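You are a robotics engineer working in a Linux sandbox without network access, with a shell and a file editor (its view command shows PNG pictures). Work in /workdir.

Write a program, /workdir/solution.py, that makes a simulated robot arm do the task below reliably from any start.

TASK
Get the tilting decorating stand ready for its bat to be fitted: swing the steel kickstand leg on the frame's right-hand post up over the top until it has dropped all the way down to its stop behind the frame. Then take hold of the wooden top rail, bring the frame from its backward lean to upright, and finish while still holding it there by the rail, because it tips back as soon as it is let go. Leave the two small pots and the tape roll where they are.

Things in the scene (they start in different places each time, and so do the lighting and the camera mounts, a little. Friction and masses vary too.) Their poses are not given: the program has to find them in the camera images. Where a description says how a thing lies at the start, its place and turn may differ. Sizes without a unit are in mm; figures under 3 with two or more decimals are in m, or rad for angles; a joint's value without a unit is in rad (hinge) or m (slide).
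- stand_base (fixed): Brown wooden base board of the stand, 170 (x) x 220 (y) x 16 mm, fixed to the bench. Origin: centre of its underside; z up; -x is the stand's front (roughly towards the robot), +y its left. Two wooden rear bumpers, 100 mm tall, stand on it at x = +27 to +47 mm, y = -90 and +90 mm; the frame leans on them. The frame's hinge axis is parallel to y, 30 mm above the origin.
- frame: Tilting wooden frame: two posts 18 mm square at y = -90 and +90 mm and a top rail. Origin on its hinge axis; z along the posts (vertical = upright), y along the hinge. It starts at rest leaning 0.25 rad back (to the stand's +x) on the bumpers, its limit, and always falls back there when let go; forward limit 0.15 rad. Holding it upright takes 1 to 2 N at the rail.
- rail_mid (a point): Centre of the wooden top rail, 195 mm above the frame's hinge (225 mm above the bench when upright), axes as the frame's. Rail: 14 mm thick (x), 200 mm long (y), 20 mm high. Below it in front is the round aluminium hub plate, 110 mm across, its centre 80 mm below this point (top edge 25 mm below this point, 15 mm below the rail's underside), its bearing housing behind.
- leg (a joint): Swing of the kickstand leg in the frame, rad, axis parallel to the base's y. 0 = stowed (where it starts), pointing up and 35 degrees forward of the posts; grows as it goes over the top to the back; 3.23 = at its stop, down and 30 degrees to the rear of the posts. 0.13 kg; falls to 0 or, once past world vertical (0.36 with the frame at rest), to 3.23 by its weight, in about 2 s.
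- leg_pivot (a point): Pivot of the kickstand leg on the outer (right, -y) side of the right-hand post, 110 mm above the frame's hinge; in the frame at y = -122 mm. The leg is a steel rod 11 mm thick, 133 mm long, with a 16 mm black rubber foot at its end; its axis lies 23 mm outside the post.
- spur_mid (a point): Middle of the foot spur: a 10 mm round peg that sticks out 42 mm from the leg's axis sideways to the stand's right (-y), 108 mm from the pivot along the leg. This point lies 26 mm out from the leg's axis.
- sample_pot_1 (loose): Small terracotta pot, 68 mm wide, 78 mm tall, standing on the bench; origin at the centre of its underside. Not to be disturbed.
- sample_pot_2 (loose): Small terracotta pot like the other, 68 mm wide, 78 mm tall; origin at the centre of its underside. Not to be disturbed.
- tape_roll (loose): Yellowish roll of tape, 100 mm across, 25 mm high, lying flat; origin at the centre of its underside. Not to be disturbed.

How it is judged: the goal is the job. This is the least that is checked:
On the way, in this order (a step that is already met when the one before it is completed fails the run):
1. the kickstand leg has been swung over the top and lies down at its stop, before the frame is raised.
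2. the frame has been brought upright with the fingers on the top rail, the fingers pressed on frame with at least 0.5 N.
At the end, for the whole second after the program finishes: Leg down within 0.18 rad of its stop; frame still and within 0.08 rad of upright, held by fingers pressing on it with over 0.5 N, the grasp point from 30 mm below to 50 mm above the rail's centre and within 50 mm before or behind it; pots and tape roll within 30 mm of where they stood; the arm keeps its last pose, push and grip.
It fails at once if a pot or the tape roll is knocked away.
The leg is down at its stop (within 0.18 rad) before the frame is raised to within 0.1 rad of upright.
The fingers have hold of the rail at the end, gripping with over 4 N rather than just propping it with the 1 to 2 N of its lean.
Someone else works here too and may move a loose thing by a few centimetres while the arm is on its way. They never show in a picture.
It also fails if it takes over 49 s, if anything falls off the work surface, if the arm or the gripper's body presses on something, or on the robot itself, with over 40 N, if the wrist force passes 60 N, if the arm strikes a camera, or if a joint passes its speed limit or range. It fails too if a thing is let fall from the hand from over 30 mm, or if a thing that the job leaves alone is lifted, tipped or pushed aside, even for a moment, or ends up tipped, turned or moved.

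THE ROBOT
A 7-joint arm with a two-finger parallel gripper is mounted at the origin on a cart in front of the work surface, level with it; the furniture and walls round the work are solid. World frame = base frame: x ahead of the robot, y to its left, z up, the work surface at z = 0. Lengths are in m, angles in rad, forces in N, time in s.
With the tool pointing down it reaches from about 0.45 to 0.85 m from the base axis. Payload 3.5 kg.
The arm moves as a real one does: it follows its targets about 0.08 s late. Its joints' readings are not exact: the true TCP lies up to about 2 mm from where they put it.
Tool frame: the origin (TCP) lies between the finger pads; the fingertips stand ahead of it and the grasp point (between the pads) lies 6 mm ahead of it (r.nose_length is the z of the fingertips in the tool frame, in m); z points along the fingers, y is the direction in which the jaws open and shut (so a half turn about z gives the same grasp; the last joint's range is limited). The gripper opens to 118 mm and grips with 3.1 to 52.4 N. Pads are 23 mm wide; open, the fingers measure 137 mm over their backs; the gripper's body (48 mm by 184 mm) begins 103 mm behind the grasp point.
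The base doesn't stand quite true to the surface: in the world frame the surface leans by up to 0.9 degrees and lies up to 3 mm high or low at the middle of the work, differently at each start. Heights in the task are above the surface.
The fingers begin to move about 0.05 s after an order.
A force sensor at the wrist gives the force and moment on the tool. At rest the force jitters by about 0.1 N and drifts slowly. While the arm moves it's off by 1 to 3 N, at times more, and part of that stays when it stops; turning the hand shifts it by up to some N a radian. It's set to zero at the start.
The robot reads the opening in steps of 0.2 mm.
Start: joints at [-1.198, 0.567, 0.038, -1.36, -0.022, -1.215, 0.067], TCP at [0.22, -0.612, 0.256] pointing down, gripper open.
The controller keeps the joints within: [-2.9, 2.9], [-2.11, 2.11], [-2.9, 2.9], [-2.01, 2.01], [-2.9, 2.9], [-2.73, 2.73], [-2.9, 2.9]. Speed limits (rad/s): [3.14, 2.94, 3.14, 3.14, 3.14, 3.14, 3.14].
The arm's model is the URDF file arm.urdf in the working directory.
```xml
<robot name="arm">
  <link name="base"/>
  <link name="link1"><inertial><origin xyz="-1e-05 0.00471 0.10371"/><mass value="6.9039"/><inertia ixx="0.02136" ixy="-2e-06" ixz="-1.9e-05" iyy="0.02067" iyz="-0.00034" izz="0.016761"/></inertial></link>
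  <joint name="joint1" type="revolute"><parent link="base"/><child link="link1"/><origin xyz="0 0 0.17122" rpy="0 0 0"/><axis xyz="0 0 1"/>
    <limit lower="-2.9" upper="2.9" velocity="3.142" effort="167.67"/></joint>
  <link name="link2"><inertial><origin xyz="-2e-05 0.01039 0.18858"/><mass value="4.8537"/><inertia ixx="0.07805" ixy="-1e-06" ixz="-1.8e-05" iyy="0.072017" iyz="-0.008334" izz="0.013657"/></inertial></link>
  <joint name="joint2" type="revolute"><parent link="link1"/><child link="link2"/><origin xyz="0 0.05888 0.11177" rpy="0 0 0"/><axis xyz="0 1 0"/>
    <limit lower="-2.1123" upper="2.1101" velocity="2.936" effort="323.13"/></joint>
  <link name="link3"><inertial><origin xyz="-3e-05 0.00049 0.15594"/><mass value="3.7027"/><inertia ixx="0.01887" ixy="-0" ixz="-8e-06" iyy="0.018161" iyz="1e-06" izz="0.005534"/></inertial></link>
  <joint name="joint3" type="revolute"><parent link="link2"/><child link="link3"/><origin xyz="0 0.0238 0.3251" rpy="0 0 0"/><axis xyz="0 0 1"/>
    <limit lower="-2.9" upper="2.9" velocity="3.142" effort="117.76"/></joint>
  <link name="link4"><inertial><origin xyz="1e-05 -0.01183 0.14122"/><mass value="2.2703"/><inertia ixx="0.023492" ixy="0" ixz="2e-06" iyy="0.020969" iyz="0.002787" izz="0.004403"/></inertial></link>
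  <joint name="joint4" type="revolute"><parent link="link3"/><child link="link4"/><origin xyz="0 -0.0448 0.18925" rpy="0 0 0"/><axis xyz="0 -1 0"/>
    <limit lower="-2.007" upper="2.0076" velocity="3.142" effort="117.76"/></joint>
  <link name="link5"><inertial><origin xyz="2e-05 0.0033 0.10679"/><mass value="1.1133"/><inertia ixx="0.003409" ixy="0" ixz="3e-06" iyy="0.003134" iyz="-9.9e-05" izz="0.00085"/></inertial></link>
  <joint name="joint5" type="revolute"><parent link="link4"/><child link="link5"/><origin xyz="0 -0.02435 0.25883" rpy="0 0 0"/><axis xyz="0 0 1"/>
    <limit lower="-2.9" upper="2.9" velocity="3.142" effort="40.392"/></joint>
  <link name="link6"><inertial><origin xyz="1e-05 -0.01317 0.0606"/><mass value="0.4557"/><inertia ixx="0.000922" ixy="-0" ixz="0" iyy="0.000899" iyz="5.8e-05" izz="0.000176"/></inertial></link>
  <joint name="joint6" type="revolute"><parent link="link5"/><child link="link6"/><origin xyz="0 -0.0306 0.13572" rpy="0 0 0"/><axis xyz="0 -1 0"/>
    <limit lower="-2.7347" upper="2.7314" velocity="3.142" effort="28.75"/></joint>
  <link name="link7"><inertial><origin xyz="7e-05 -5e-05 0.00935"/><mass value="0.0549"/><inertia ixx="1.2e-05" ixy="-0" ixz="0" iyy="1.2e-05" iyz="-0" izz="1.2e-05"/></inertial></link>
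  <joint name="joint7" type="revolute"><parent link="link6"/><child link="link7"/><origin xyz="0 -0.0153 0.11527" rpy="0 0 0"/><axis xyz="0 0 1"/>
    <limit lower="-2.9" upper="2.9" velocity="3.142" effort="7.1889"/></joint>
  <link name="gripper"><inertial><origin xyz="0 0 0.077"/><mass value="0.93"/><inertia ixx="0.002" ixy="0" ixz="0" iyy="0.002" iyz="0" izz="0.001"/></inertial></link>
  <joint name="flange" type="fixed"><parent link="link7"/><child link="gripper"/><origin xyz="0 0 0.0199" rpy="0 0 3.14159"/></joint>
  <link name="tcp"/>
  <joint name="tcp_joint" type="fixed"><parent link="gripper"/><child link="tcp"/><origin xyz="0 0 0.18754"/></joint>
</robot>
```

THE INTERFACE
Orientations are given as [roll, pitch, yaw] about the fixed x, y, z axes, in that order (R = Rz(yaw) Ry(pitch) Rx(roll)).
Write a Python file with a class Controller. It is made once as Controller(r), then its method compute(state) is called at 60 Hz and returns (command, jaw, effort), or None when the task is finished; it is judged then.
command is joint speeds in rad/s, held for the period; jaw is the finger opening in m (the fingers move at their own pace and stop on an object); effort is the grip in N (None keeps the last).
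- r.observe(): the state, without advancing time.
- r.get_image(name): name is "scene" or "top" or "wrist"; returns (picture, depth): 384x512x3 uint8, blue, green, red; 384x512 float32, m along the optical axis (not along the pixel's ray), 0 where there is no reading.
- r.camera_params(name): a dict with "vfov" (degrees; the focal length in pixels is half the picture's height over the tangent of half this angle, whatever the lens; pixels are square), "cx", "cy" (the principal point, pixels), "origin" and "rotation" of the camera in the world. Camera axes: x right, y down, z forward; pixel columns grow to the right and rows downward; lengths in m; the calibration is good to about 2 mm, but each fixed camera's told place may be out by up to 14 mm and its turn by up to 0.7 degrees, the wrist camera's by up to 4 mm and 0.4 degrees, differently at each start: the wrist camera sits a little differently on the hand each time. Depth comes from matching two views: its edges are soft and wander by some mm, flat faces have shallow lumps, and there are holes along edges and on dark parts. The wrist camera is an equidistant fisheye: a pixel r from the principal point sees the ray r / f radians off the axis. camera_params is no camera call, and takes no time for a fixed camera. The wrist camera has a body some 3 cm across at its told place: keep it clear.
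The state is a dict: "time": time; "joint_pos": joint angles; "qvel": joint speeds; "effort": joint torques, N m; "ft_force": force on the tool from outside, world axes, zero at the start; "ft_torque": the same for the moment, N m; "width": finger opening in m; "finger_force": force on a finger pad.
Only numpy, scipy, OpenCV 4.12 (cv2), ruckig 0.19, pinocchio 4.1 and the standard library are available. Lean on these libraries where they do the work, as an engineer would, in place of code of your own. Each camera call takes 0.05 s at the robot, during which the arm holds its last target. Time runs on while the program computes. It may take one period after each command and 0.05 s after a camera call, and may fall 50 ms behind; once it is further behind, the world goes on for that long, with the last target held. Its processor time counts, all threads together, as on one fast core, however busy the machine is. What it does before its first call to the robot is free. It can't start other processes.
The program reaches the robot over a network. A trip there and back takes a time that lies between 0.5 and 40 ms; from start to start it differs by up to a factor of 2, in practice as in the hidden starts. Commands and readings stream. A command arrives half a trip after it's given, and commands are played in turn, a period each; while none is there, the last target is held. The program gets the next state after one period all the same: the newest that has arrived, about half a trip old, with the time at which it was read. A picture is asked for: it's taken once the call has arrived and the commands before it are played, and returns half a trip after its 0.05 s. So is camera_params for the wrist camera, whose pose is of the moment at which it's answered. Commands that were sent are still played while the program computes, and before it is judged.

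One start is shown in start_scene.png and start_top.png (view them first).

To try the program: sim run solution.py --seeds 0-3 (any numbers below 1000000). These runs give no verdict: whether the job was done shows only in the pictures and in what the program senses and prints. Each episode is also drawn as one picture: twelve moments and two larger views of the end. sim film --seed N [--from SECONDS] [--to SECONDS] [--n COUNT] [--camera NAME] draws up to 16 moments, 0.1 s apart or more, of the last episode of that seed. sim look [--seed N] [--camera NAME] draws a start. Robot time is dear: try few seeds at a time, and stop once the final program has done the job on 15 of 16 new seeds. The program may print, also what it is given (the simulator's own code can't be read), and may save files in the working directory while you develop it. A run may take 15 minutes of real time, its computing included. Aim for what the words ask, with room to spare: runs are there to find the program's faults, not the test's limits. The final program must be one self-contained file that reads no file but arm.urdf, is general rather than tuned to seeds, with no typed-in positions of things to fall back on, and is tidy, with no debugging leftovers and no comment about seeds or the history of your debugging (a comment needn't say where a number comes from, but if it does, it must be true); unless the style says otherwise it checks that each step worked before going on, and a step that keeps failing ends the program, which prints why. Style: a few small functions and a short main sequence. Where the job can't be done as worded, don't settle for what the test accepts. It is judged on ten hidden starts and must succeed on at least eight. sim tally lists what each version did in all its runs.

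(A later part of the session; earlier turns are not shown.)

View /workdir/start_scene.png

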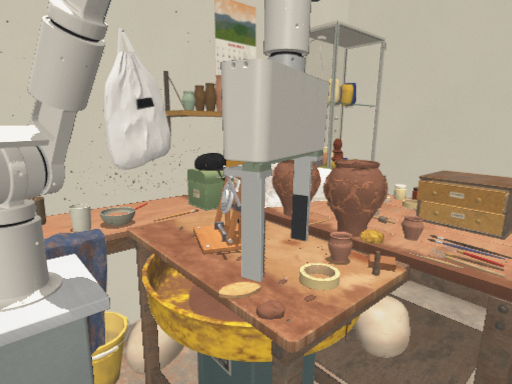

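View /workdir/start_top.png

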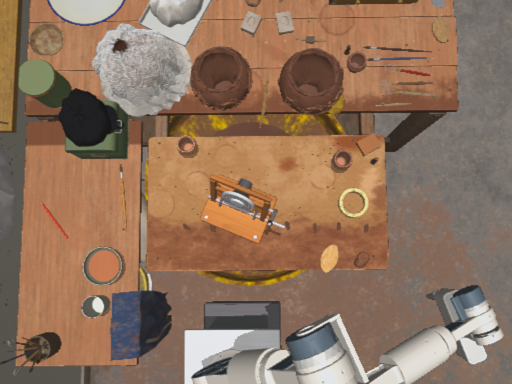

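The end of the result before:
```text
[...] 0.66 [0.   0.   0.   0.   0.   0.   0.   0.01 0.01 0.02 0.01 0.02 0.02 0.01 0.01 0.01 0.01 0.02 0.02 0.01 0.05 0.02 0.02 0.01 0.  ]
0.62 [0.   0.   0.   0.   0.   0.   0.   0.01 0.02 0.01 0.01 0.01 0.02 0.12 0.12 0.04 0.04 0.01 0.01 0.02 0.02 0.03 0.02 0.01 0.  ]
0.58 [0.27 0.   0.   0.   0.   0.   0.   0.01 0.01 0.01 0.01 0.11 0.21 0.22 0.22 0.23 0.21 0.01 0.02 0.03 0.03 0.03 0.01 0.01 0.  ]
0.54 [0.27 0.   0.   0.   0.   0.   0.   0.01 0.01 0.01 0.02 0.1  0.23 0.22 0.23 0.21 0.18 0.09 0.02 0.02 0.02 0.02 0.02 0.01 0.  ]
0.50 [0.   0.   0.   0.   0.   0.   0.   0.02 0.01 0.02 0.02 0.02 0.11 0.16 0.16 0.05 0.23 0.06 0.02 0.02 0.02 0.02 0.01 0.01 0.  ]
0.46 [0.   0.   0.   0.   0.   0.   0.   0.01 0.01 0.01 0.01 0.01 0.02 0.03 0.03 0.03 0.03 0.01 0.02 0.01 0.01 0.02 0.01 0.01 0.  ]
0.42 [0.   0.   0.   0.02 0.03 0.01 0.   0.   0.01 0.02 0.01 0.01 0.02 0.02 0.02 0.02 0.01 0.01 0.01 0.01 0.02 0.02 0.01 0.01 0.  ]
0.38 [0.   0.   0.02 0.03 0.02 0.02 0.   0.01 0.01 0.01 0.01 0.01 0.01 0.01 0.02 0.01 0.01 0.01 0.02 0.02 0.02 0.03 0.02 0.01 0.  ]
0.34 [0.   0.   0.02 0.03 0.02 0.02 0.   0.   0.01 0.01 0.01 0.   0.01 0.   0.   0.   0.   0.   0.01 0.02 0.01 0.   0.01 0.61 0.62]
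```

```bash
cd /workdir; cat > probe1.py <<'E'
import pickle,time
import cv2, numpy as np, pinocchio as pin
from scipy.spatial.transform import Rotation
from scipy import ndimage
DT=1/60
m=pin.buildModelFromUrdf('arm.urdf');d=m.createData();fid=m.getFrameId('tcp')
def fk(q): pin.framesForwardKinematics(m,d,q);return d.oMf[fid].copy()
def ik(T,q):
    for i in range(60):
        e=pin.log6(fk(q).actInv(T)).vector;J=pin.computeFrameJacobian(m,d,q,fid).copy();J[:,2]=0
        s=J.T@np.linalg.solve(J@J.T+1e-5*np.eye(6),e); q=q+s/max(1,abs(s).max()/.2)
    return q
DOWN=np.array([[0,-1,0],[-1,0,0],[0,0,-1.]])
class Controller:
    def __init__(s,r): s.r=r;s.g=s.run()
    def compute(s,st):
        s.st=st;v=next(s.g,None)
        return None if v is None else (v,0.118,10)
    def go(s,T,t):
        a=s.st['joint_pos'];b=ik(T,a);n=int(t*60);u=np.linspace(0,1,n+1);u=u**3*(10-15*u+6*u*u)
        for k in np.diff(u): yield (b-a)*k/DT
        for k in range(25): yield np.zeros(7)
        print(b.round(2),(s.st['joint_pos']-b).round(4),s.st['ft_force'])
    def run(s):
        r=s.r;im,dep=r.get_image('top');c=r.camera_params('top');out={'top':((im,dep),c)}
        F=192/np.tan(np.radians(c['vfov']/2));v,u=np.mgrid[:384,:512]
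        P=np.dstack([(u-c['cx'])/F*dep,(v-c['cy'])/F*dep,dep])@Rotation.from_euler('xyz',c['rotation']).as_matrix().T+c['origin']
        Q=P[(dep>0)&(P[...,2]>.19)&(P[...,2]<.26)&(P[...,0]>.4)&(P[...,0]<.81)&(abs(P[...,1])<.3)]
        c0=np.median(Q,0);print(c0)
        T=fk(s.st['joint_pos']);T.translation[2]=.38
        yield from s.go(T,1)
        for k,(o,t) in enumerate([((-.08,0.03,.37),2.5),((-.0,-.08,.35),1),((0.03,-.14,.33),1)]):
            p=c0+o;p[2]=o[2]
            yield from s.go(pin.SE3(DOWN,p),t)
            out[k]=(r.get_image('wrist'),r.camera_params('wrist'))
        out['scene']=(r.get_image('scene'),r.camera_params('scene'))
        pickle.dump(out,open(f'data/p1_{time.time_ns()}.pkl','wb'))
E
sim run probe1.py --seeds 2-3
cat > v1.py <<'E'
import pickle,glob,cv2,numpy as np
from scipy.spatial.transform import Rotation as Rot
def cloud(dep,c,fish=True):
    F=192/np.tan(np.radians(c['vfov']/2));v,u=np.mgrid[:384,:512]
    x,y=(u-c['cx'])/F,(v-c['cy'])/F
    if fish: r=np.hypot(x,y)+1e-9;x,y=x*np.tan(r)/r,y*np.tan(r)/r
    return np.dstack([x*dep,y*dep,dep])@Rot.from_euler('xyz',c['rotation']).as_matrix().T+c['origin']
if __name__=='__main__':
  rows=[]
  for f in sorted(glob.glob('data/p1*')):
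    d=pickle.load(open(f,'rb'));a=[];b=[]
    for k in range(3):
        (im,dep),c=d[k];P=cloud(dep,c)
        z=cv2.applyColorMap(np.clip((P[...,2]+.03)/.3*255,0,255).astype('u1'),cv2.COLORMAP_TURBO);z[dep==0]=0
        a.append(im);b.append(z)
    rows+=[np.hstack(a),np.hstack(b)]
  cv2.imwrite('m.png',np.vstack(rows))
E
python v1.py
```

View /workdir/m.png

```text
seed 2: ran (8.87 s)
  peaks (forces smoothed over 0.04 s; joint_speed as a share of its limit): {'wrist_N': 1.17, 'joint_speed': 0.35}
  printed:
    [ 0.5704661  -0.07250396  0.21285595]
    [-1.2   0.51  0.04 -1.13 -0.02 -1.5   0.06] [-0.0005 -0.     -0.     -0.0003 -0.0006  0.0001  0.0001] [ 0.06991718 -0.15130486 -0.23409408]
    [-0.05  0.2   0.04 -1.61 -0.01 -1.33  1.56] [ 0.0007 -0.0009 -0.0001  0.001   0.0007 -0.0004 -0.0001] [ 0.01554942 -0.32702344  0.15329028]
    [-0.23  0.4   0.04 -1.38 -0.02 -1.36  1.38] [-0.0003  0.0005  0.     -0.0004  0.0002  0.0006  0.    ] [-0.11269876 -0.08406444  0.07151216]
    [-0.31  0.5   0.04 -1.28 -0.02 -1.37  1.3 ] [-0.0004  0.0001  0.      0.0004 -0.0004 -0.0004 -0.0001] [-0.25665828  0.00384564  0.19521054]
seed 3: ran (8.93 s)
  peaks (forces smoothed over 0.04 s; joint_speed as a share of its limit): {'wrist_N': 1.17, 'joint_speed': 0.35}
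  printed:
    [ 0.55763185 -0.08237087  0.20808865]
    [-1.2   0.51  0.04 -1.13 -0.02 -1.5   0.06] [-0.0006 -0.0015 -0.      0.0001 -0.0006  0.0001  0.0001] [ 0.14764168 -0.12236004 -0.3545395 ]
    [-0.07  0.18  0.04 -1.63 -0.01 -1.33  1.54] [ 0.0007  0.0008 -0.0001  0.0006  0.0007 -0.0004 -0.0001] [ 0.01519259 -0.10394159 -0.00057229]
    [-0.25  0.38  0.04 -1.41 -0.01 -1.35  1.36] [-0.0003  0.0002  0.     -0.0004  0.0003  0.0006  0.    ] [-0.0543675   0.04067308 -0.23895563]
    [-0.33  0.48  0.04 -1.3  -0.02 -1.35  1.28] [-0.0004  0.0002  0.      0.0004 -0.0005 -0.0005 -0.0001] [-0.08564331 -0.12054812 -0.1296409 ]
seed 2 drawn, picture: /workdir/pics/film_6_2.png
seed 3 drawn, picture: /workdir/pics/film_6_3.png
2 run
```

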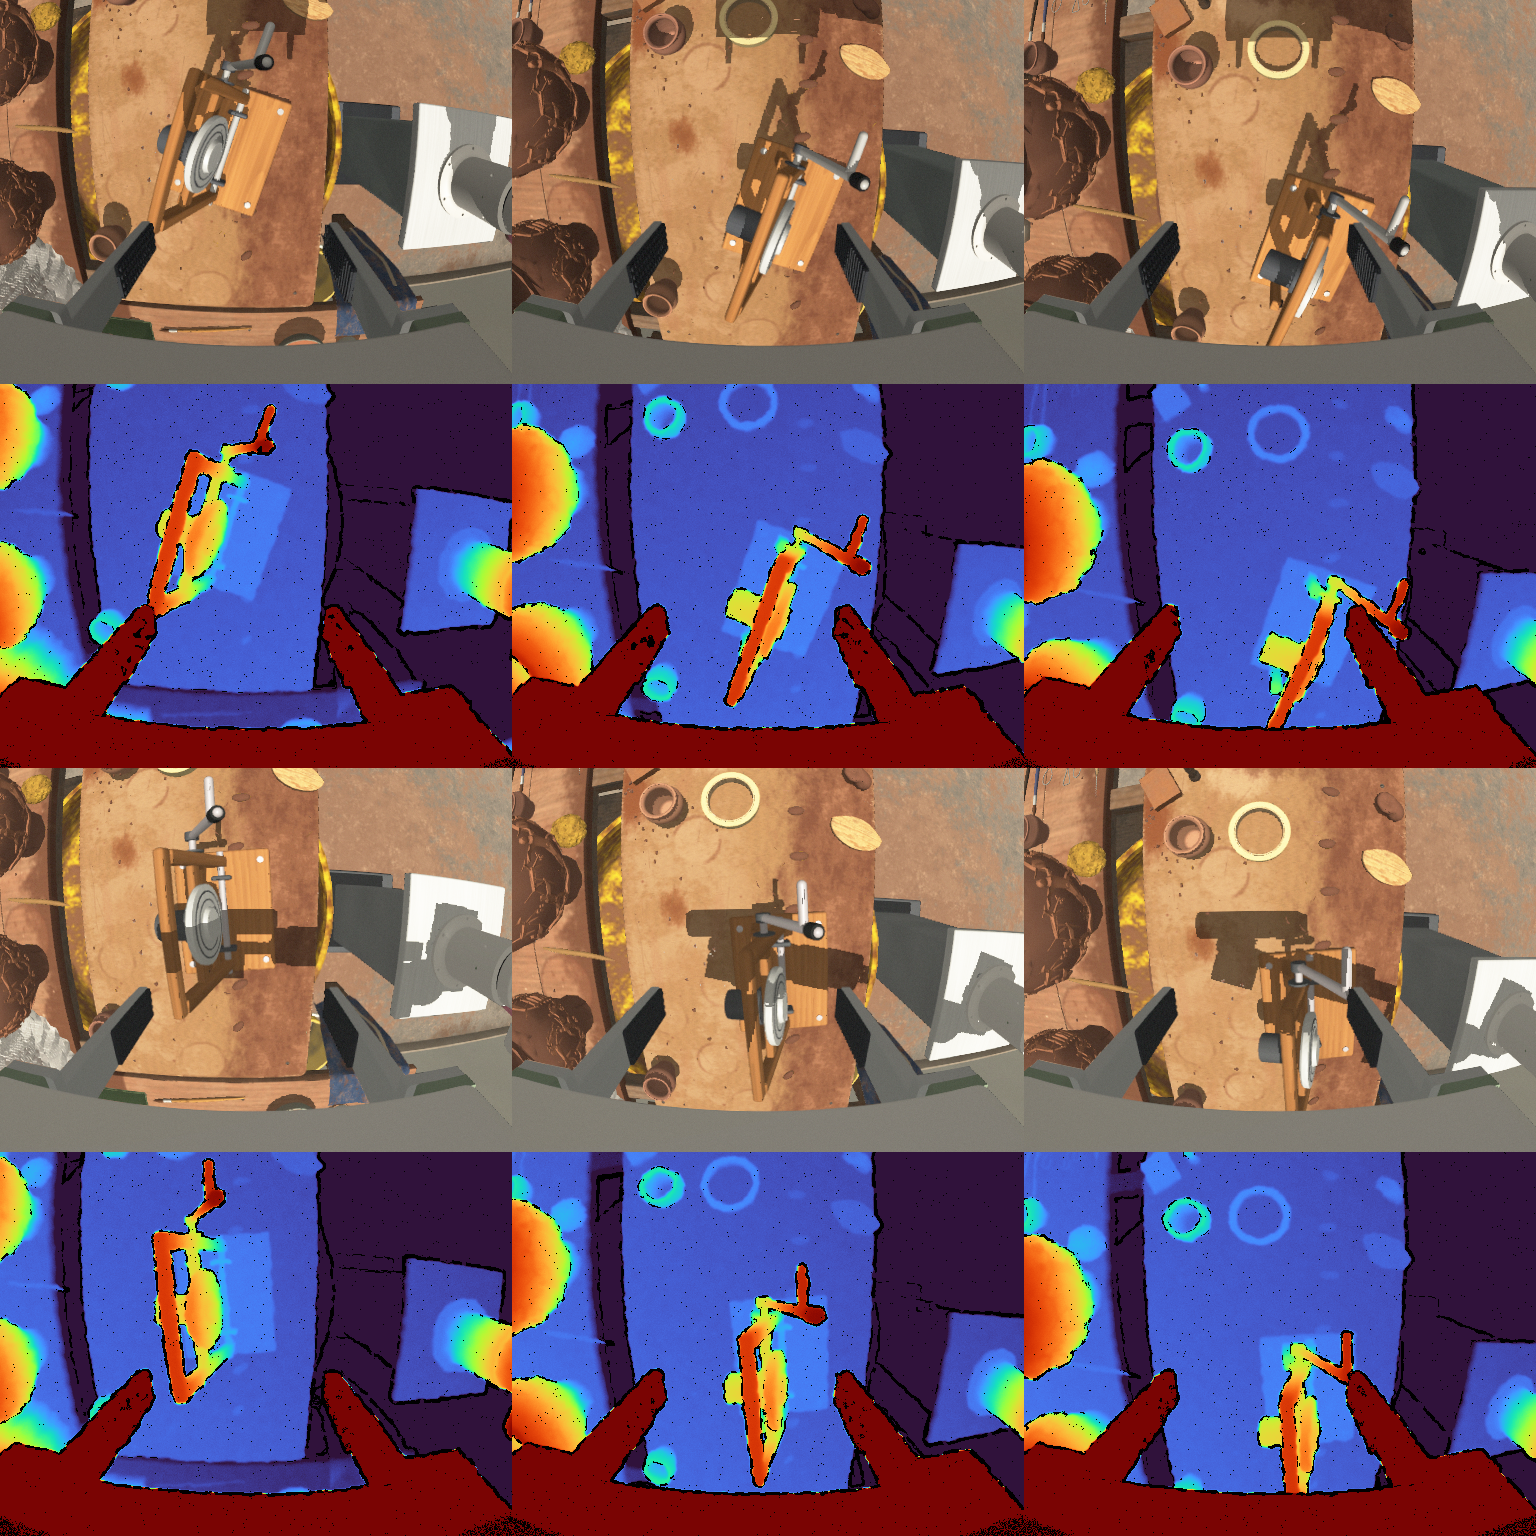

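```bash
cd /workdir; cat > f1.py <<'E'
import pickle,glob,cv2,numpy as np,time
from v1 import cloud,Rot
from scipy.optimize import least_squares
LEAN=.25
def box(p,c,s):
    q=abs(p-c)-np.array(s)/2
    return np.linalg.norm(np.maximum(q,0),axis=1)+np.minimum(q.max(1),0)
def rod(p,a,b,r):
    a=np.array(a);d=np.array(b)-a;t=np.clip((p-a)@d/(d@d),0,1)
    return np.linalg.norm(p-a-t[:,None]*d,axis=1)-r
Ry=lambda a:Rot.from_euler('y',a).as_matrix()
def sdf(p):
    f=(p-[0,0,.03])@Ry(LEAN);l=(f-[0,-.122,.11])@Ry(-.611)
    return np.min([p[:,2],box(p,[0,0,.008],[.17,.22,.016]),box(f,[0,0,.195],[.014,.2,.02]),box(f,[0,.09,.095],[.018,.018,.19]),box(f,[0,-.09,.095],[.018,.018,.19]),
      rod(l,[0,0,0],[0,0,.133],.0055),rod(l,[0,0,.108],[0,-.037,.108],.005)],axis=0)
def loc(P,x): return (P-x[:3])@Rot.from_euler('xyz',x[3:]).as_matrix()
rows=[]
for f,x0 in zip(sorted(glob.glob('data/p1*')),[[.52,-.06,0,0,0,-.27],[.51,-.08,0,0,0,.05]]):
    d=pickle.load(open(f,'rb'))
    for k in range(3):
        (im,dep),c=d[k];P=cloud(dep,c)[dep>0];C=im[dep>0];x=np.array(x0)
        L=loc(P,x);m=(abs(L[:,0])<.13)&(abs(L[:,1]+.03)<.18)&(L[:,2]<.29)&(L[:,2]>-.02);P=P[m];C=C[m]
        t=time.time()
        for s in(.01,.003): x=least_squares(lambda x:sdf(loc(P[::8],x)),x,loss='cauchy',f_scale=s,max_nfev=15).x
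        print(x.round(4),time.time()-t,len(P))
        L=loc(P,x);ims=[]
        for a,b,oa,ob in((0,2,.13,.29),(1,2,.2,.29),(0,1,.13,.13)):
            I=np.full((480,480,3),255,'u1');S=1500
            for g in np.arange(-.3,.3,.05):
                cv2.line(I,(int((g+oa)*S),0),(int((g+oa)*S),480),(220,220,220));cv2.line(I,(0,int((ob-g)*S)),(480,int((ob-g)*S)),(220,220,220))
            u=((L[:,a]+oa)*S).astype(int).clip(0,479);v=((ob-L[:,b])*S).astype(int).clip(0,479)
            I[v,u]=np.where((abs(sdf(L))<.002)[:,None],[255,0,0],[0,0,255]);ims.append(I)
        if k<2:rows.append(np.hstack(ims))
cv2.imwrite('m.png',np.vstack(rows))
E
python f1.py
```

View /workdir/m.png

```text
[ 0.5242 -0.0557 -0.0015  0.0136  0.0098 -0.3289] 0.19632649421691895 25956
[ 5.244e-01 -5.550e-02 -3.000e-04  1.470e-02  1.010e-02 -3.286e-01] 0.13745832443237305 25345
[ 5.246e-01 -5.590e-02  3.000e-04  1.540e-02  1.000e-02 -3.289e-01] 0.12160944938659668 24031
[ 5.145e-01 -7.040e-02 -5.000e-04  1.050e-02 -1.430e-02  6.810e-02] 0.14592456817626953 26690
[ 5.148e-01 -7.090e-02  3.000e-04  1.100e-02 -1.500e-02  6.490e-02] 0.12729430198669434 25761
[ 0.5145 -0.0714  0.0007  0.0111 -0.0153  0.0685] 0.13051843643188477 23875
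```

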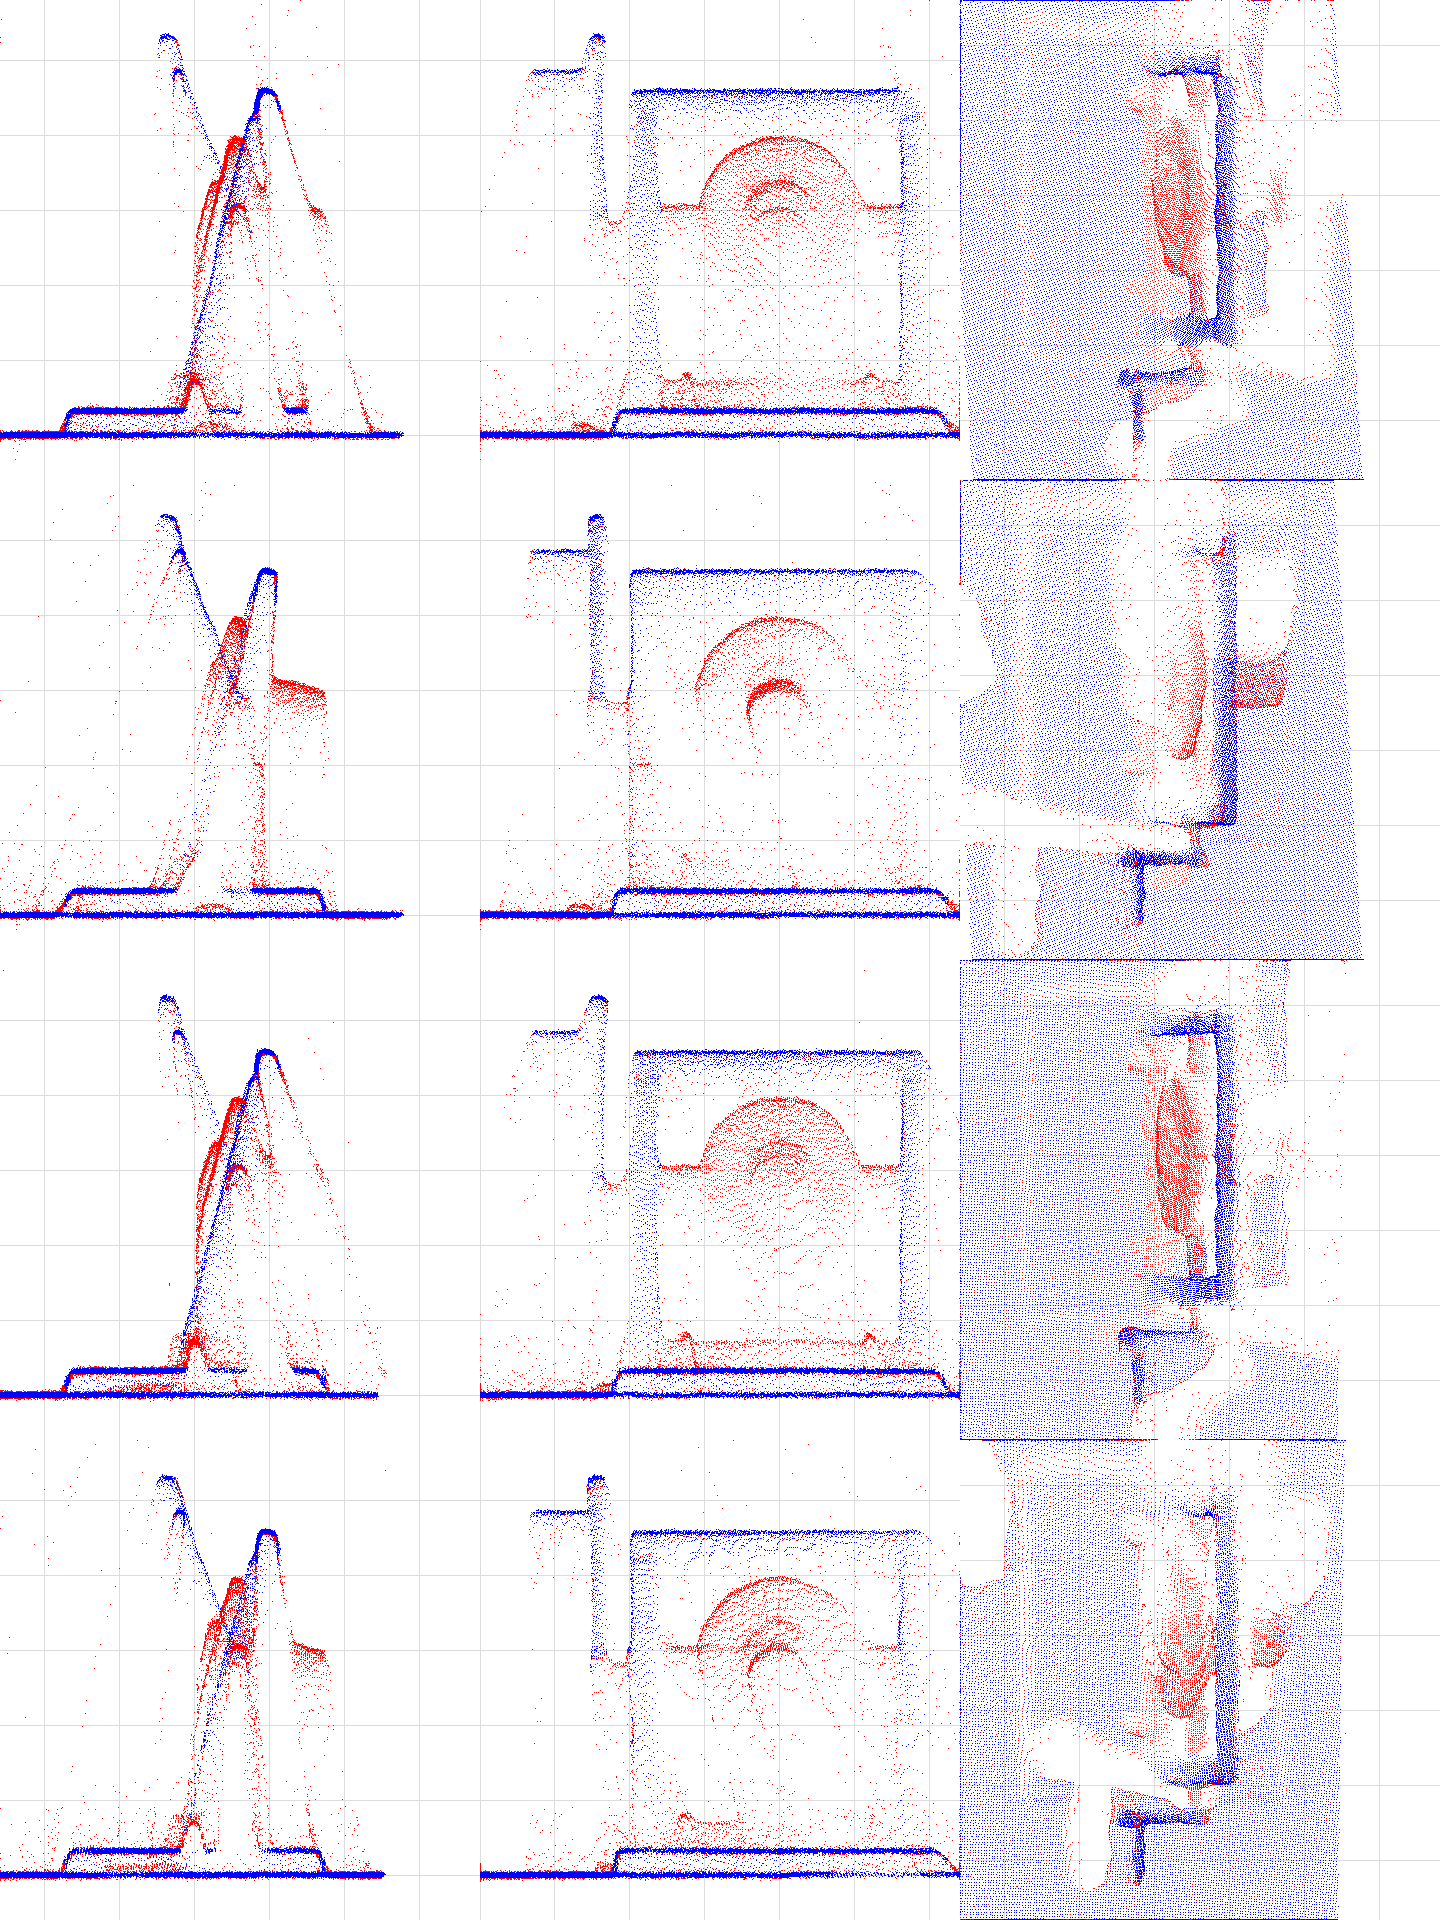

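```bash
cd /workdir; cat > solution.py <<'E'
"""Swing the stand's kickstand leg over, then hold its frame upright by the top rail.

The top camera finds the stand roughly and the wrist camera fixes its pose. The shut fingers
push the leg's spur past the vertical, from where the leg drops to its stop. The fingers then
grip the rail and follow its arc about the hinge. Steps are generators of joint speeds.
"""
import cv2
import numpy as np
import pinocchio as pin
import ruckig
from scipy.interpolate import make_interp_spline
from scipy.optimize import least_squares
from scipy.spatial.transform import Rotation

# The stand, in its own axes (x to the rear, y to its left, z up); m and rad.
BASE_SIZE = np.array([0.170, 0.220, 0.016])
HINGE = np.array([0.0, 0.0, 0.030])
REST_LEAN = 0.25
RAIL_MID = np.array([0.0, 0.0, 0.195])      # in the frame
RAIL_SIZE = np.array([0.014, 0.200, 0.020])
POST_Y, POST_SIZE = 0.090, np.array([0.018, 0.018, 0.190])
LEG_PIVOT = np.array([0.0, -0.122, 0.110])  # in the frame
LEG_STOWED, LEG_STOP = np.radians(-35), 3.23
LEG_LENGTH, LEG_RADIUS = 0.133, 0.0055
SPUR_AT, SPUR_LENGTH, SPUR_RADIUS = 0.108, 0.042, 0.005

# The hand. Unturned, it points down with the jaws along x and the camera on the right.
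HAND_DOWN = np.array([[0.0, -1, 0], [-1, 0, 0], [0, 0, -1]])
GRASP_AHEAD = 0.006
JAW_WIDE, JAW_RAIL = 0.118, 0.060
LIGHT_GRIP, FIRM_GRIP = 8.0, 16.0
CLEAR_Z = 0.34                              # TCP height that clears the whole stand
TILTS = (0.0, 0.15, -0.15, 0.3, -0.3)       # hand tilts to try for reach, best first

DT = 1 / 60
FAST, SLOW, CREEP = 1.0, 0.35, 0.15         # rad/s of the quickest joint
BUMP_FORCE = 18.0
TRIES = 3


class StepFailed(Exception):
    pass


# ---------------------------------------------------------------- geometry

def pitched(angle, origin):
    """A pose at origin, turned about y."""
    return pin.SE3(pin.rpy.rpyToMatrix(0.0, angle, 0.0), np.array(origin, float))


def frame_pose(lean):
    return pitched(lean, HINGE)


def leg_pose(swing):
    """The leg (z along its rod) in the stand, with the frame at rest."""
    return frame_pose(REST_LEAN) * pitched(LEG_STOWED + swing, LEG_PIVOT)


def hand_pose(stand, point, tilt):
    """The TCP in the world, for a point and a tilt given in the stand's axes."""
    return stand * pitched(tilt, point) * pin.SE3(HAND_DOWN, np.zeros(3))


def seen_from(pose, points):
    return (points - pose.translation) @ pose.rotation


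def box_distance(points, centre, size):
    excess = np.abs(points - centre) - size / 2
    return np.linalg.norm(np.maximum(excess, 0), axis=1) + np.minimum(excess.max(axis=1), 0)


def rod_distance(points, start, span, radius):
    offset, span = points - start, np.array(span)
    along = np.clip(offset @ span / (span @ span), 0, 1)
    return np.linalg.norm(offset - np.outer(along, span), axis=1) - radius


def frame_distance(points, lean):
    """Signed distance from points, in the stand's axes, to the rail and the posts."""
    local = seen_from(frame_pose(lean), points)
    local[:, 1] = np.abs(local[:, 1])
    return np.minimum(box_distance(local, RAIL_MID, RAIL_SIZE),
                      box_distance(local, (0, POST_Y, POST_SIZE[2] / 2), POST_SIZE))


def leg_distance(points, swing):
    local = seen_from(leg_pose(swing), points)
    spur_span = (0, SPUR_RADIUS - SPUR_LENGTH, 0)
    return np.minimum(rod_distance(local, (0, 0, 0), (0, 0, LEG_LENGTH), LEG_RADIUS),
                      rod_distance(local, (0, 0, SPUR_AT), spur_span, SPUR_RADIUS))


def stand_distance(points):
    """Signed distance to the bench and to the stand as it starts."""
    base = box_distance(points, (0, 0, BASE_SIZE[2] / 2), BASE_SIZE)
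    return np.min([points[:, 2], base, frame_distance(points, REST_LEAN),
                   leg_distance(points, 0.0)], axis=0)


# ---------------------------------------------------------------- perception

def point_cloud(r, camera):
    """The world points that a camera sees."""
    _, depth = r.get_image(camera)
    lens = r.camera_params(camera)
    focal = depth.shape[0] / 2 / np.tan(np.radians(lens["vfov"]) / 2)
    rows, cols = np.nonzero(depth > 0)
    rays = np.column_stack([cols - lens["cx"], rows - lens["cy"]]) / focal
    if camera == "wrist":
        off_axis = np.linalg.norm(rays, axis=1, keepdims=True) + 1e-9
        rays *= np.tan(off_axis) / off_axis
    points = np.column_stack([rays, np.ones(len(rays))]) * depth[rows, cols, None]
    return points @ Rotation.from_euler("xyz", lens["rotation"]).as_matrix().T + lens["origin"]


def spot_stand(points, centre, radius):
    """Rough pose of the stand: a bar at the rail's height with free space round it."""
    cell, margin = 0.005, 0.16
    rail = frame_pose(REST_LEAN).act(RAIL_MID)
    half = round((radius + margin) / cell)
    index = np.round((points[:, :2] - centre) / cell).astype(int) + half
    keep = np.all((index >= 0) & (index <= 2 * half), axis=1) & (points[:, 2] < CLEAR_Z - 0.03)
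    height = np.zeros((2 * half + 1, 2 * half + 1), np.float32)
    np.maximum.at(height, tuple(index[keep].T), points[keep, 2])
    height = cv2.morphologyEx(height, cv2.MORPH_CLOSE, np.ones((3, 3)))
    rail_high = (np.abs(height - rail[2]) < 0.035).astype(np.float32)
    tall = (height > 0.12).astype(np.float32)
    outside = np.hypot(*np.mgrid[-half:half + 1, -half:half + 1]) * cell > radius

    reach = round(margin / cell)
    dx, dy = np.mgrid[-reach:reach + 1, -reach:reach + 1] * cell
    matches = []
    for yaw in np.radians(np.arange(-60, 61, 4)):
        x, y = dx * np.cos(yaw) + dy * np.sin(yaw), dy * np.cos(yaw) - dx * np.sin(yaw)
        bar = (np.abs(x) < RAIL_SIZE[0] / 2) & (np.abs(y) < RAIL_SIZE[1] / 2)
        front = (np.abs(x + 0.10) < 0.025) & (np.abs(y) < 0.09)
        behind = (np.abs(x - 0.035) < 0.012) & (np.abs(np.abs(y) - 0.07) < 0.03)
        left = (np.abs(x) < 0.03) & (np.abs(y - 0.125) < 0.015)
        free = sum(part / part.sum() for part in (front, behind, left))
        score = cv2.filter2D(rail_high, -1, bar / bar.sum()) - cv2.filter2D(tall, -1, free)
        score[outside] = -1
        matches.append((score.max(), yaw, np.unravel_index(score.argmax(), score.shape)))
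    score, yaw, peak = max(matches)
    if score < 0.5:
        raise StepFailed(f"nothing looks like the stand (best match {score:.2f})")
    turn = pin.rpy.rpyToMatrix(0.0, 0.0, yaw)
    return pin.SE3(turn, np.append(centre + (np.array(peak) - half) * cell, 0) - turn[:, 0] * rail[0])


def fit_stand(points, guess):
    """Exact pose of the stand: a robust fit of its shape to a close view."""
    local = seen_from(guess, points)
    local = local[np.all((local > (-0.13, -0.20, -0.02)) & (local < (0.13, 0.15, 0.29)), axis=1)]
    raised = local[:, 2] > 0.05
    local = np.vstack([local[raised][::3], local[~raised][::12]])
    twist = np.zeros(6)
    for scale in (0.01, 0.003):
        twist = least_squares(lambda t: stand_distance(seen_from(pin.exp6(t), local)), twist,
                              loss="cauchy", f_scale=scale, max_nfev=15).x
    local = seen_from(pin.exp6(twist), local)
    top = local[local[:, 2] > 0.205]
    on_model = np.abs(stand_distance(top)) < 0.003
    if len(top) < 150 or on_model.mean() < 0.7:
        raise StepFailed(f"only {on_model.sum()} of {len(top)} top points fit the stand's shape")
    return guess * pin.exp6(twist)


def best_angle(points, distance, angles, part):
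    """The angle at which most of the points lie on a hinged part."""
    support = [np.exp(-(distance(points, angle) / 0.003) ** 2).sum() for angle in angles]
    if max(support) < 25:
        raise StepFailed(f"the {part} is not to be seen")
    return angles[np.argmax(support)]


def measure_swing(r, stand):
    points = seen_from(stand, point_cloud(r, "wrist"))
    radius = np.linalg.norm((points - leg_pose(0.0).translation)[:, ::2], axis=1)
    swept = ((points[:, 1] < -0.113) & (points[:, 1] > -0.17) & (points[:, 2] > 0.018)
             & (radius > 0.04) & (radius < LEG_LENGTH + 0.01))
    return best_angle(points[swept], leg_distance, np.arange(-0.2, LEG_STOP + 0.3, 0.02), "leg")


def measure_lean(r, stand):
    points = seen_from(stand, point_cloud(r, "wrist"))
    beside_hand = np.all((points > (-0.06, -0.10, 0.20)) & (points < (0.08, -0.04, 0.245)), axis=1)
    return best_angle(points[beside_hand], frame_distance, np.arange(-0.2, 0.3, 0.005), "rail")


# ---------------------------------------------------------------- motion

class Arm:
    def __init__(self):
        self.model = pin.buildModelFromUrdf("arm.urdf")
        self.data = self.model.createData()
        self.tcp = self.model.getFrameId("tcp")
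        self.state = None
        self.jaw, self.effort = JAW_WIDE, LIGHT_GRIP

    def pose(self, q=None):
        pin.framesForwardKinematics(self.model, self.data, self.state["joint_pos"] if q is None else q)
        return self.data.oMf[self.tcp].copy()

    def solve(self, target, q):
        """Joints for a TCP pose, elbow up and well inside the limits, or None."""
        for _ in range(60):
            error = pin.log6(self.pose(q).actInv(target)).vector
            if np.linalg.norm(error) < 1e-5:
                inside = np.all(np.abs(q) < self.model.upperPositionLimit - 0.06)
                return q if inside and q[3] < -0.45 else None
            jacobian = pin.computeFrameJacobian(self.model, self.data, q, self.tcp).copy()
            jacobian[:, 2] = 0  # the spare joint stays put, so the elbow does not swing out
            step = jacobian.T @ np.linalg.solve(jacobian @ jacobian.T + 1e-6 * np.eye(6), error)
            q = q + step / max(1.0, np.abs(step).max() / 0.2)
        return None

    def plan(self, poses):
        """The joint path from here through the poses, or None."""
        path = [self.state["joint_pos"]]
        for pose in poses:
            path.append(self.solve(pose, path[-1]))
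            if path[-1] is None:
                return None
        return np.array(path)

    def first_reachable(self, routes):
        for poses in routes:
            if self.plan(poses) is not None:
                return poses
        raise StepFailed("the stand is out of reach")

    def wait(self, seconds):
        for _ in range(round(seconds / DT)):
            yield np.zeros(7)

    def move(self, poses, speed, force_limit=BUMP_FORCE):
        """Pass through the poses and settle; stop if the hand runs into something."""
        path = self.plan(poses)
        if path is None:
            raise StepFailed("the path is out of reach")
        length = np.append(0, np.cumsum(np.abs(np.diff(path, axis=0)).max(axis=1) + 1e-6))
        joints_at = make_interp_spline(length, path, k=1)
        limits, timing = ruckig.InputParameter(1), ruckig.Trajectory(1)
        limits.target_position = [length[-1]]
        limits.max_velocity, limits.max_acceleration, limits.max_jerk = [speed], [3 * speed], [20 * speed]
        ruckig.Ruckig(1).calculate(limits, timing)
        travelled = [timing.at_time(t)[0][0] for t in np.arange(0, timing.duration + DT, DT)]
        unloaded = np.array(self.state["ft_force"])
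        for step in np.diff(joints_at(travelled), axis=0):
            force = np.linalg.norm(self.state["ft_force"] - unloaded)
            if force > force_limit:
                yield from self.wait(0.3)
                raise StepFailed(f"the hand met {force:.0f} N")
            yield step / DT
        yield from self.wait(0.3)

    def move_straight(self, target, speed, force_limit=BUMP_FORCE):
        start = self.pose()
        poses = [pin.SE3(pin.SE3.Interpolate(start, target, s).rotation,
                         (1 - s) * start.translation + s * target.translation)
                 for s in np.linspace(0, 1, 21)[1:]]
        yield from self.move(poses, speed, force_limit)

    def rise(self):
        """Go straight up to the clear height, if below it."""
        target = self.pose()
        if target.translation[2] < CLEAR_Z - 0.01:
            target.translation[2] = CLEAR_Z
            yield from self.move_straight(target, SLOW, 2 * BUMP_FORCE)

    def set_jaw(self, opening, effort):
        """Order an opening and wait until the fingers have stopped."""
        self.jaw, self.effort = opening, effort
        for _ in range(12):
            before = self.state["width"]
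            yield from self.wait(0.25)
            if abs(self.state["width"] - before) < 0.0005:
                return


# ---------------------------------------------------------------- the job

def hover(arm, stand, point):
    """Bring the open hand to a viewing point over the stand."""
    arm.jaw = JAW_WIDE
    route = arm.first_reachable([hand_pose(stand, point, tilt)] for tilt in TILTS)
    yield from arm.move(route, FAST)


def locate_stand(r, arm):
    stand = spot_stand(point_cloud(r, "top"), np.array([0.62, 0.0]), 0.40)  # the arm's work zone
    yield from arm.rise()
    yield from hover(arm, stand, (0.0, -0.01, CLEAR_Z + 0.03))
    points = point_cloud(r, "wrist")
    return fit_stand(points, spot_stand(points, stand.translation[:2], 0.12))


def swing_leg(r, arm, stand):
    """Push the spur well past the vertical with the shut fingers, and see the leg drop."""
    spur = (0.0, 0.0, SPUR_AT)
    start, _, _ = leg_pose(0.0).act(np.array(spur)) - 0.040
    end, _, low = leg_pose(1.0).act(np.array(spur))
    end -= 0.015  # from the spur's axis to the middle of the fingers
    y = LEG_PIVOT[1] - 0.031
    corners = [(start, y, CLEAR_Z), (start, y, low), (end, y, low), (end, y, CLEAR_Z)]
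    above, before, past, away = arm.first_reachable(
        [hand_pose(stand, point, tilt) for point in corners] for tilt in TILTS)
    arm.jaw = 0.0
    yield from arm.move([above], FAST)
    yield from arm.set_jaw(0.0, LIGHT_GRIP)
    yield from arm.move_straight(before, SLOW)
    yield from arm.move_straight(past, CREEP)
    yield from arm.move_straight(away, SLOW)
    yield from hover(arm, stand, (0.04, -0.13, CLEAR_Z))
    for _ in range(4):
        yield from arm.wait(0.5)
        swing = measure_swing(r, stand)
        if abs(swing - LEG_STOP) < 0.1:
            print(f"leg down at {swing:.2f} rad")
            return
    raise StepFailed(f"the leg is at {swing:.2f} rad, not at its stop")


def rail_route(stand, follow):
    """Hand poses above the rail, then along its arc; the hand takes a share of the frame's lean."""
    def holding(lean, back=0.0):
        grasp = frame_pose(lean).act(RAIL_MID + (0, 0, 0.001))
        return hand_pose(stand, grasp, follow * lean) * pitched(0.0, (0, 0, -GRASP_AHEAD - back))

    # Gripping a little ahead of the rest lean keeps the frame from being pressed on its bumpers.
    leans = np.linspace(REST_LEAN - 0.02, 0.0, 16)
    return [holding(leans[0], back=0.09)] + [holding(lean) for lean in leans]


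def check_grip(arm):
    width, force = arm.state["width"], arm.state["finger_force"]
    if not (RAIL_SIZE[0] - 0.004 < width < RAIL_SIZE[0] + 0.008 and force > arm.effort / 2):
        raise StepFailed(f"no hold on the rail (opening {width * 1000:.1f} mm, {force:.1f} N)")


def raise_frame(r, arm, stand):
    """Grip the rail, bring the frame upright and keep hold of it."""
    above, grasp, *arc = arm.first_reachable(rail_route(stand, follow) for follow in (1.0, 0.5, 0.0))
    arm.jaw = JAW_RAIL
    yield from arm.move_straight(above, FAST)
    yield from arm.move_straight(grasp, SLOW)
    yield from arm.set_jaw(0.0, LIGHT_GRIP)
    check_grip(arm)
    yield from arm.move(arc, CREEP, 1.5 * BUMP_FORCE)
    yield from arm.set_jaw(0.0, FIRM_GRIP)
    yield from arm.wait(0.5)
    check_grip(arm)
    lean = measure_lean(r, stand)
    if abs(lean) > 0.06:
        raise StepFailed(f"the frame leans by {lean:.2f} rad")
    print(f"frame held at {lean:.3f} rad with {arm.state['finger_force']:.1f} N")


def attempt(step, r, arm, *args):
    """Run a step; if it fails, let go, back off and try again."""
    for tries_left in reversed(range(TRIES)):
        try:
            return (yield from step(r, arm, *args))
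        except StepFailed as failure:
            if not tries_left:
                raise StepFailed(f"{step.__name__} keeps failing: {failure}") from None
            print(f"{step.__name__}: {failure}; trying again")
        if arm.state["width"] > 0.005:
            yield from arm.set_jaw(max(arm.jaw, JAW_RAIL), LIGHT_GRIP)
        yield from arm.rise()


def job(r, arm):
    try:
        stand = yield from attempt(locate_stand, r, arm)
        yield from attempt(swing_leg, r, arm, stand)
        yield from attempt(raise_frame, r, arm, stand)
    except StepFailed as failure:
        print(f"stopped: {failure}")


class Controller:
    def __init__(self, r):
        self.arm = Arm()
        self.steps = job(r, self.arm)

    def compute(self, state):
        self.arm.state = state
        speeds = next(self.steps, None)
        return None if speeds is None else (speeds, self.arm.jaw, self.arm.effort)
E
cat > t1.py <<'E'
import pickle,glob,time,numpy as np,pinocchio as pin
from solution import *
class R:
    def __init__(s,d): s.d=d
    def get_image(s,n): return s.d[0]
    def camera_params(s,n): return s.d[1]
def sh(T): return T.translation.round(4),pin.rpy.matrixToRpy(T.rotation).round(3)
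for f in sorted(glob.glob('data/p[01]*')):
    d=pickle.load(open(f,'rb'));t=time.time()
    s=spot_stand(point_cloud(R(d['top']),'top'),np.array([.62,0]),.4);print('top',sh(s),time.time()-t)
    for k in (0,1,2):
        if k in d:
            t=time.time();P=point_cloud(R(d[k]),'wrist');g=spot_stand(P,s.translation[:2],.12);T=fit_stand(P,g)
            print(sh(g),sh(T),time.time()-t,measure_swing(R(d[k]),T),measure_lean(R(d[k]),T))
# reach over a generous range of placements
a=Arm();q0=np.array([-1.198,.567,.038,-1.36,-.022,-1.215,.067])
import solution
def run(g):
    try:
        while 1:
            v=next(g);a.state['joint_pos']=a.state['joint_pos']+v*DT
            assert abs(v).max()<1.01
            a.state['width']=max(a.jaw,.014);a.state['time']+=DT
    except StopIteration: pass
solution.measure_swing=lambda *a:3.23;solution.measure_lean=lambda *a:0;solution.print=lambda *a:0
for x in(.44,.48,.6,.72,.75):
  for y in(-.15,0,.2):
    o=[]
    for yaw in(-.55,0,.55):
        a.state=dict(joint_pos=q0.copy(),ft_force=np.zeros(3),width=.118,finger_force=20,time=0)
        S=pin.SE3(pin.rpy.rpyToMatrix(0.,0.,float(yaw)),np.array([x,y,0.]))
        try:
            for n,g in enumerate((a.rise(),hover(a,S,(0,-.01,.37)),swing_leg(0,a,S),raise_frame(0,a,S))): run(g)
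            o.append(round(a.state['time'],1))
        except StepFailed as e:o.append((n,str(e)))
    print(x,y,o)
E
python t1.py
```

```text
top (array([ 0.5119, -0.0834,  0.    ]), array([ 0.  , -0.  ,  0.07])) 0.15400290489196777
top (array([ 0.5397, -0.0585,  0.    ]), array([ 0.   ,  0.   , -0.349])) 0.13734006881713867
top (array([0.5459, 0.0804, 0.    ]), array([ 0.   , -0.   ,  0.419])) 0.13359498977661133
top (array([ 0.6809, -0.0204,  0.    ]), array([ 0.   ,  0.   , -0.419])) 0.13565969467163086
top (array([ 0.5397, -0.0585,  0.    ]), array([ 0.   ,  0.   , -0.349])) 0.13823747634887695
(array([ 0.5333, -0.0452,  0.    ]), array([ 0.   ,  0.   , -0.279])) (array([ 0.5242, -0.0559, -0.0016]), array([ 0.014,  0.009, -0.327])) 0.2138357162475586 -1.1102230246251565e-16 0.2500000000000004
(array([ 0.5243, -0.042 ,  0.    ]), array([ 0.   ,  0.   , -0.349])) (array([ 5.245e-01, -5.570e-02, -4.000e-04]), array([ 0.014,  0.009, -0.328])) 0.2013695240020752 -1.1102230246251565e-16 0.2500000000000004
(array([ 0.5256, -0.0489,  0.    ]), array([ 0.   ,  0.   , -0.419])) (array([ 5.249e-01, -5.580e-02,  2.000e-04]), array([ 0.015,  0.009, -0.329])) 0.20933961868286133 -1.1102230246251565e-16 0.24500000000000038
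top (array([ 0.5119, -0.0834,  0.    ]), array([ 0.  , -0.  ,  0.07])) 0.1360635757446289
(array([ 0.5141, -0.0601,  0.    ]), array([ 0.  , -0.  ,  0.14])) (array([ 0.514 , -0.0707, -0.0009]), array([ 0.009, -0.012,  0.07 ])) 0.23141241073608398 -1.1102230246251565e-16 0.2500000000000004
(array([ 0.5087, -0.0567,  0.    ]), array([ 0.  , -0.  ,  0.07])) (array([ 5.146e-01, -7.090e-02,  1.000e-04]), array([ 0.011, -0.013,  0.064])) 0.20567560195922852 -1.1102230246251565e-16 0.2500000000000004
(array([ 0.5041, -0.0801,  0.    ]), array([ 0.  , -0.  ,  0.14])) (array([ 5.142e-01, -7.160e-02,  4.000e-04]), array([ 0.01 , -0.015,  0.07 ])) 0.19427990913391113 -1.1102230246251565e-16 0.2550000000000004
0.44 -0.15 [19.9, 18.5, 17.2]
0.44 0 [(2, 'the stand is out of reach'), (3, 'the stand is out of reach'), (3, 'the stand is out of reach')]
0.44 0.2 [(2, 'the stand is out of reach'), 20.0, 19.2]
0.48 -0.15 [19.8, 18.8, 17.2]
0.48 0 [20.0, 19.2, 18.2]
0.48 0.2 [(2, 'the stand is out of reach'), 20.0, 19.4]
0.6 -0.15 [20.5, 20.0, 18.4]
0.6 0 [20.1, 20.2, 19.1]
0.6 0.2 [19.8, 20.8, 20.5]
0.72 -0.15 [19.8, 18.9, (2, 'the stand is out of reach')]
0.72 0 [20.7, 20.8, 19.3]
0.72 0.2 [20.5, 20.3, 19.2]
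0.75 -0.15 [20.7, 19.6, (2, 'the stand is out of reach')]
0.75 0 [19.7, 19.9, (2, 'the stand is out of reach')]
0.75 0.2 [19.6, (3, 'the stand is out of reach'), (2, 'the stand is out of reach')]
```

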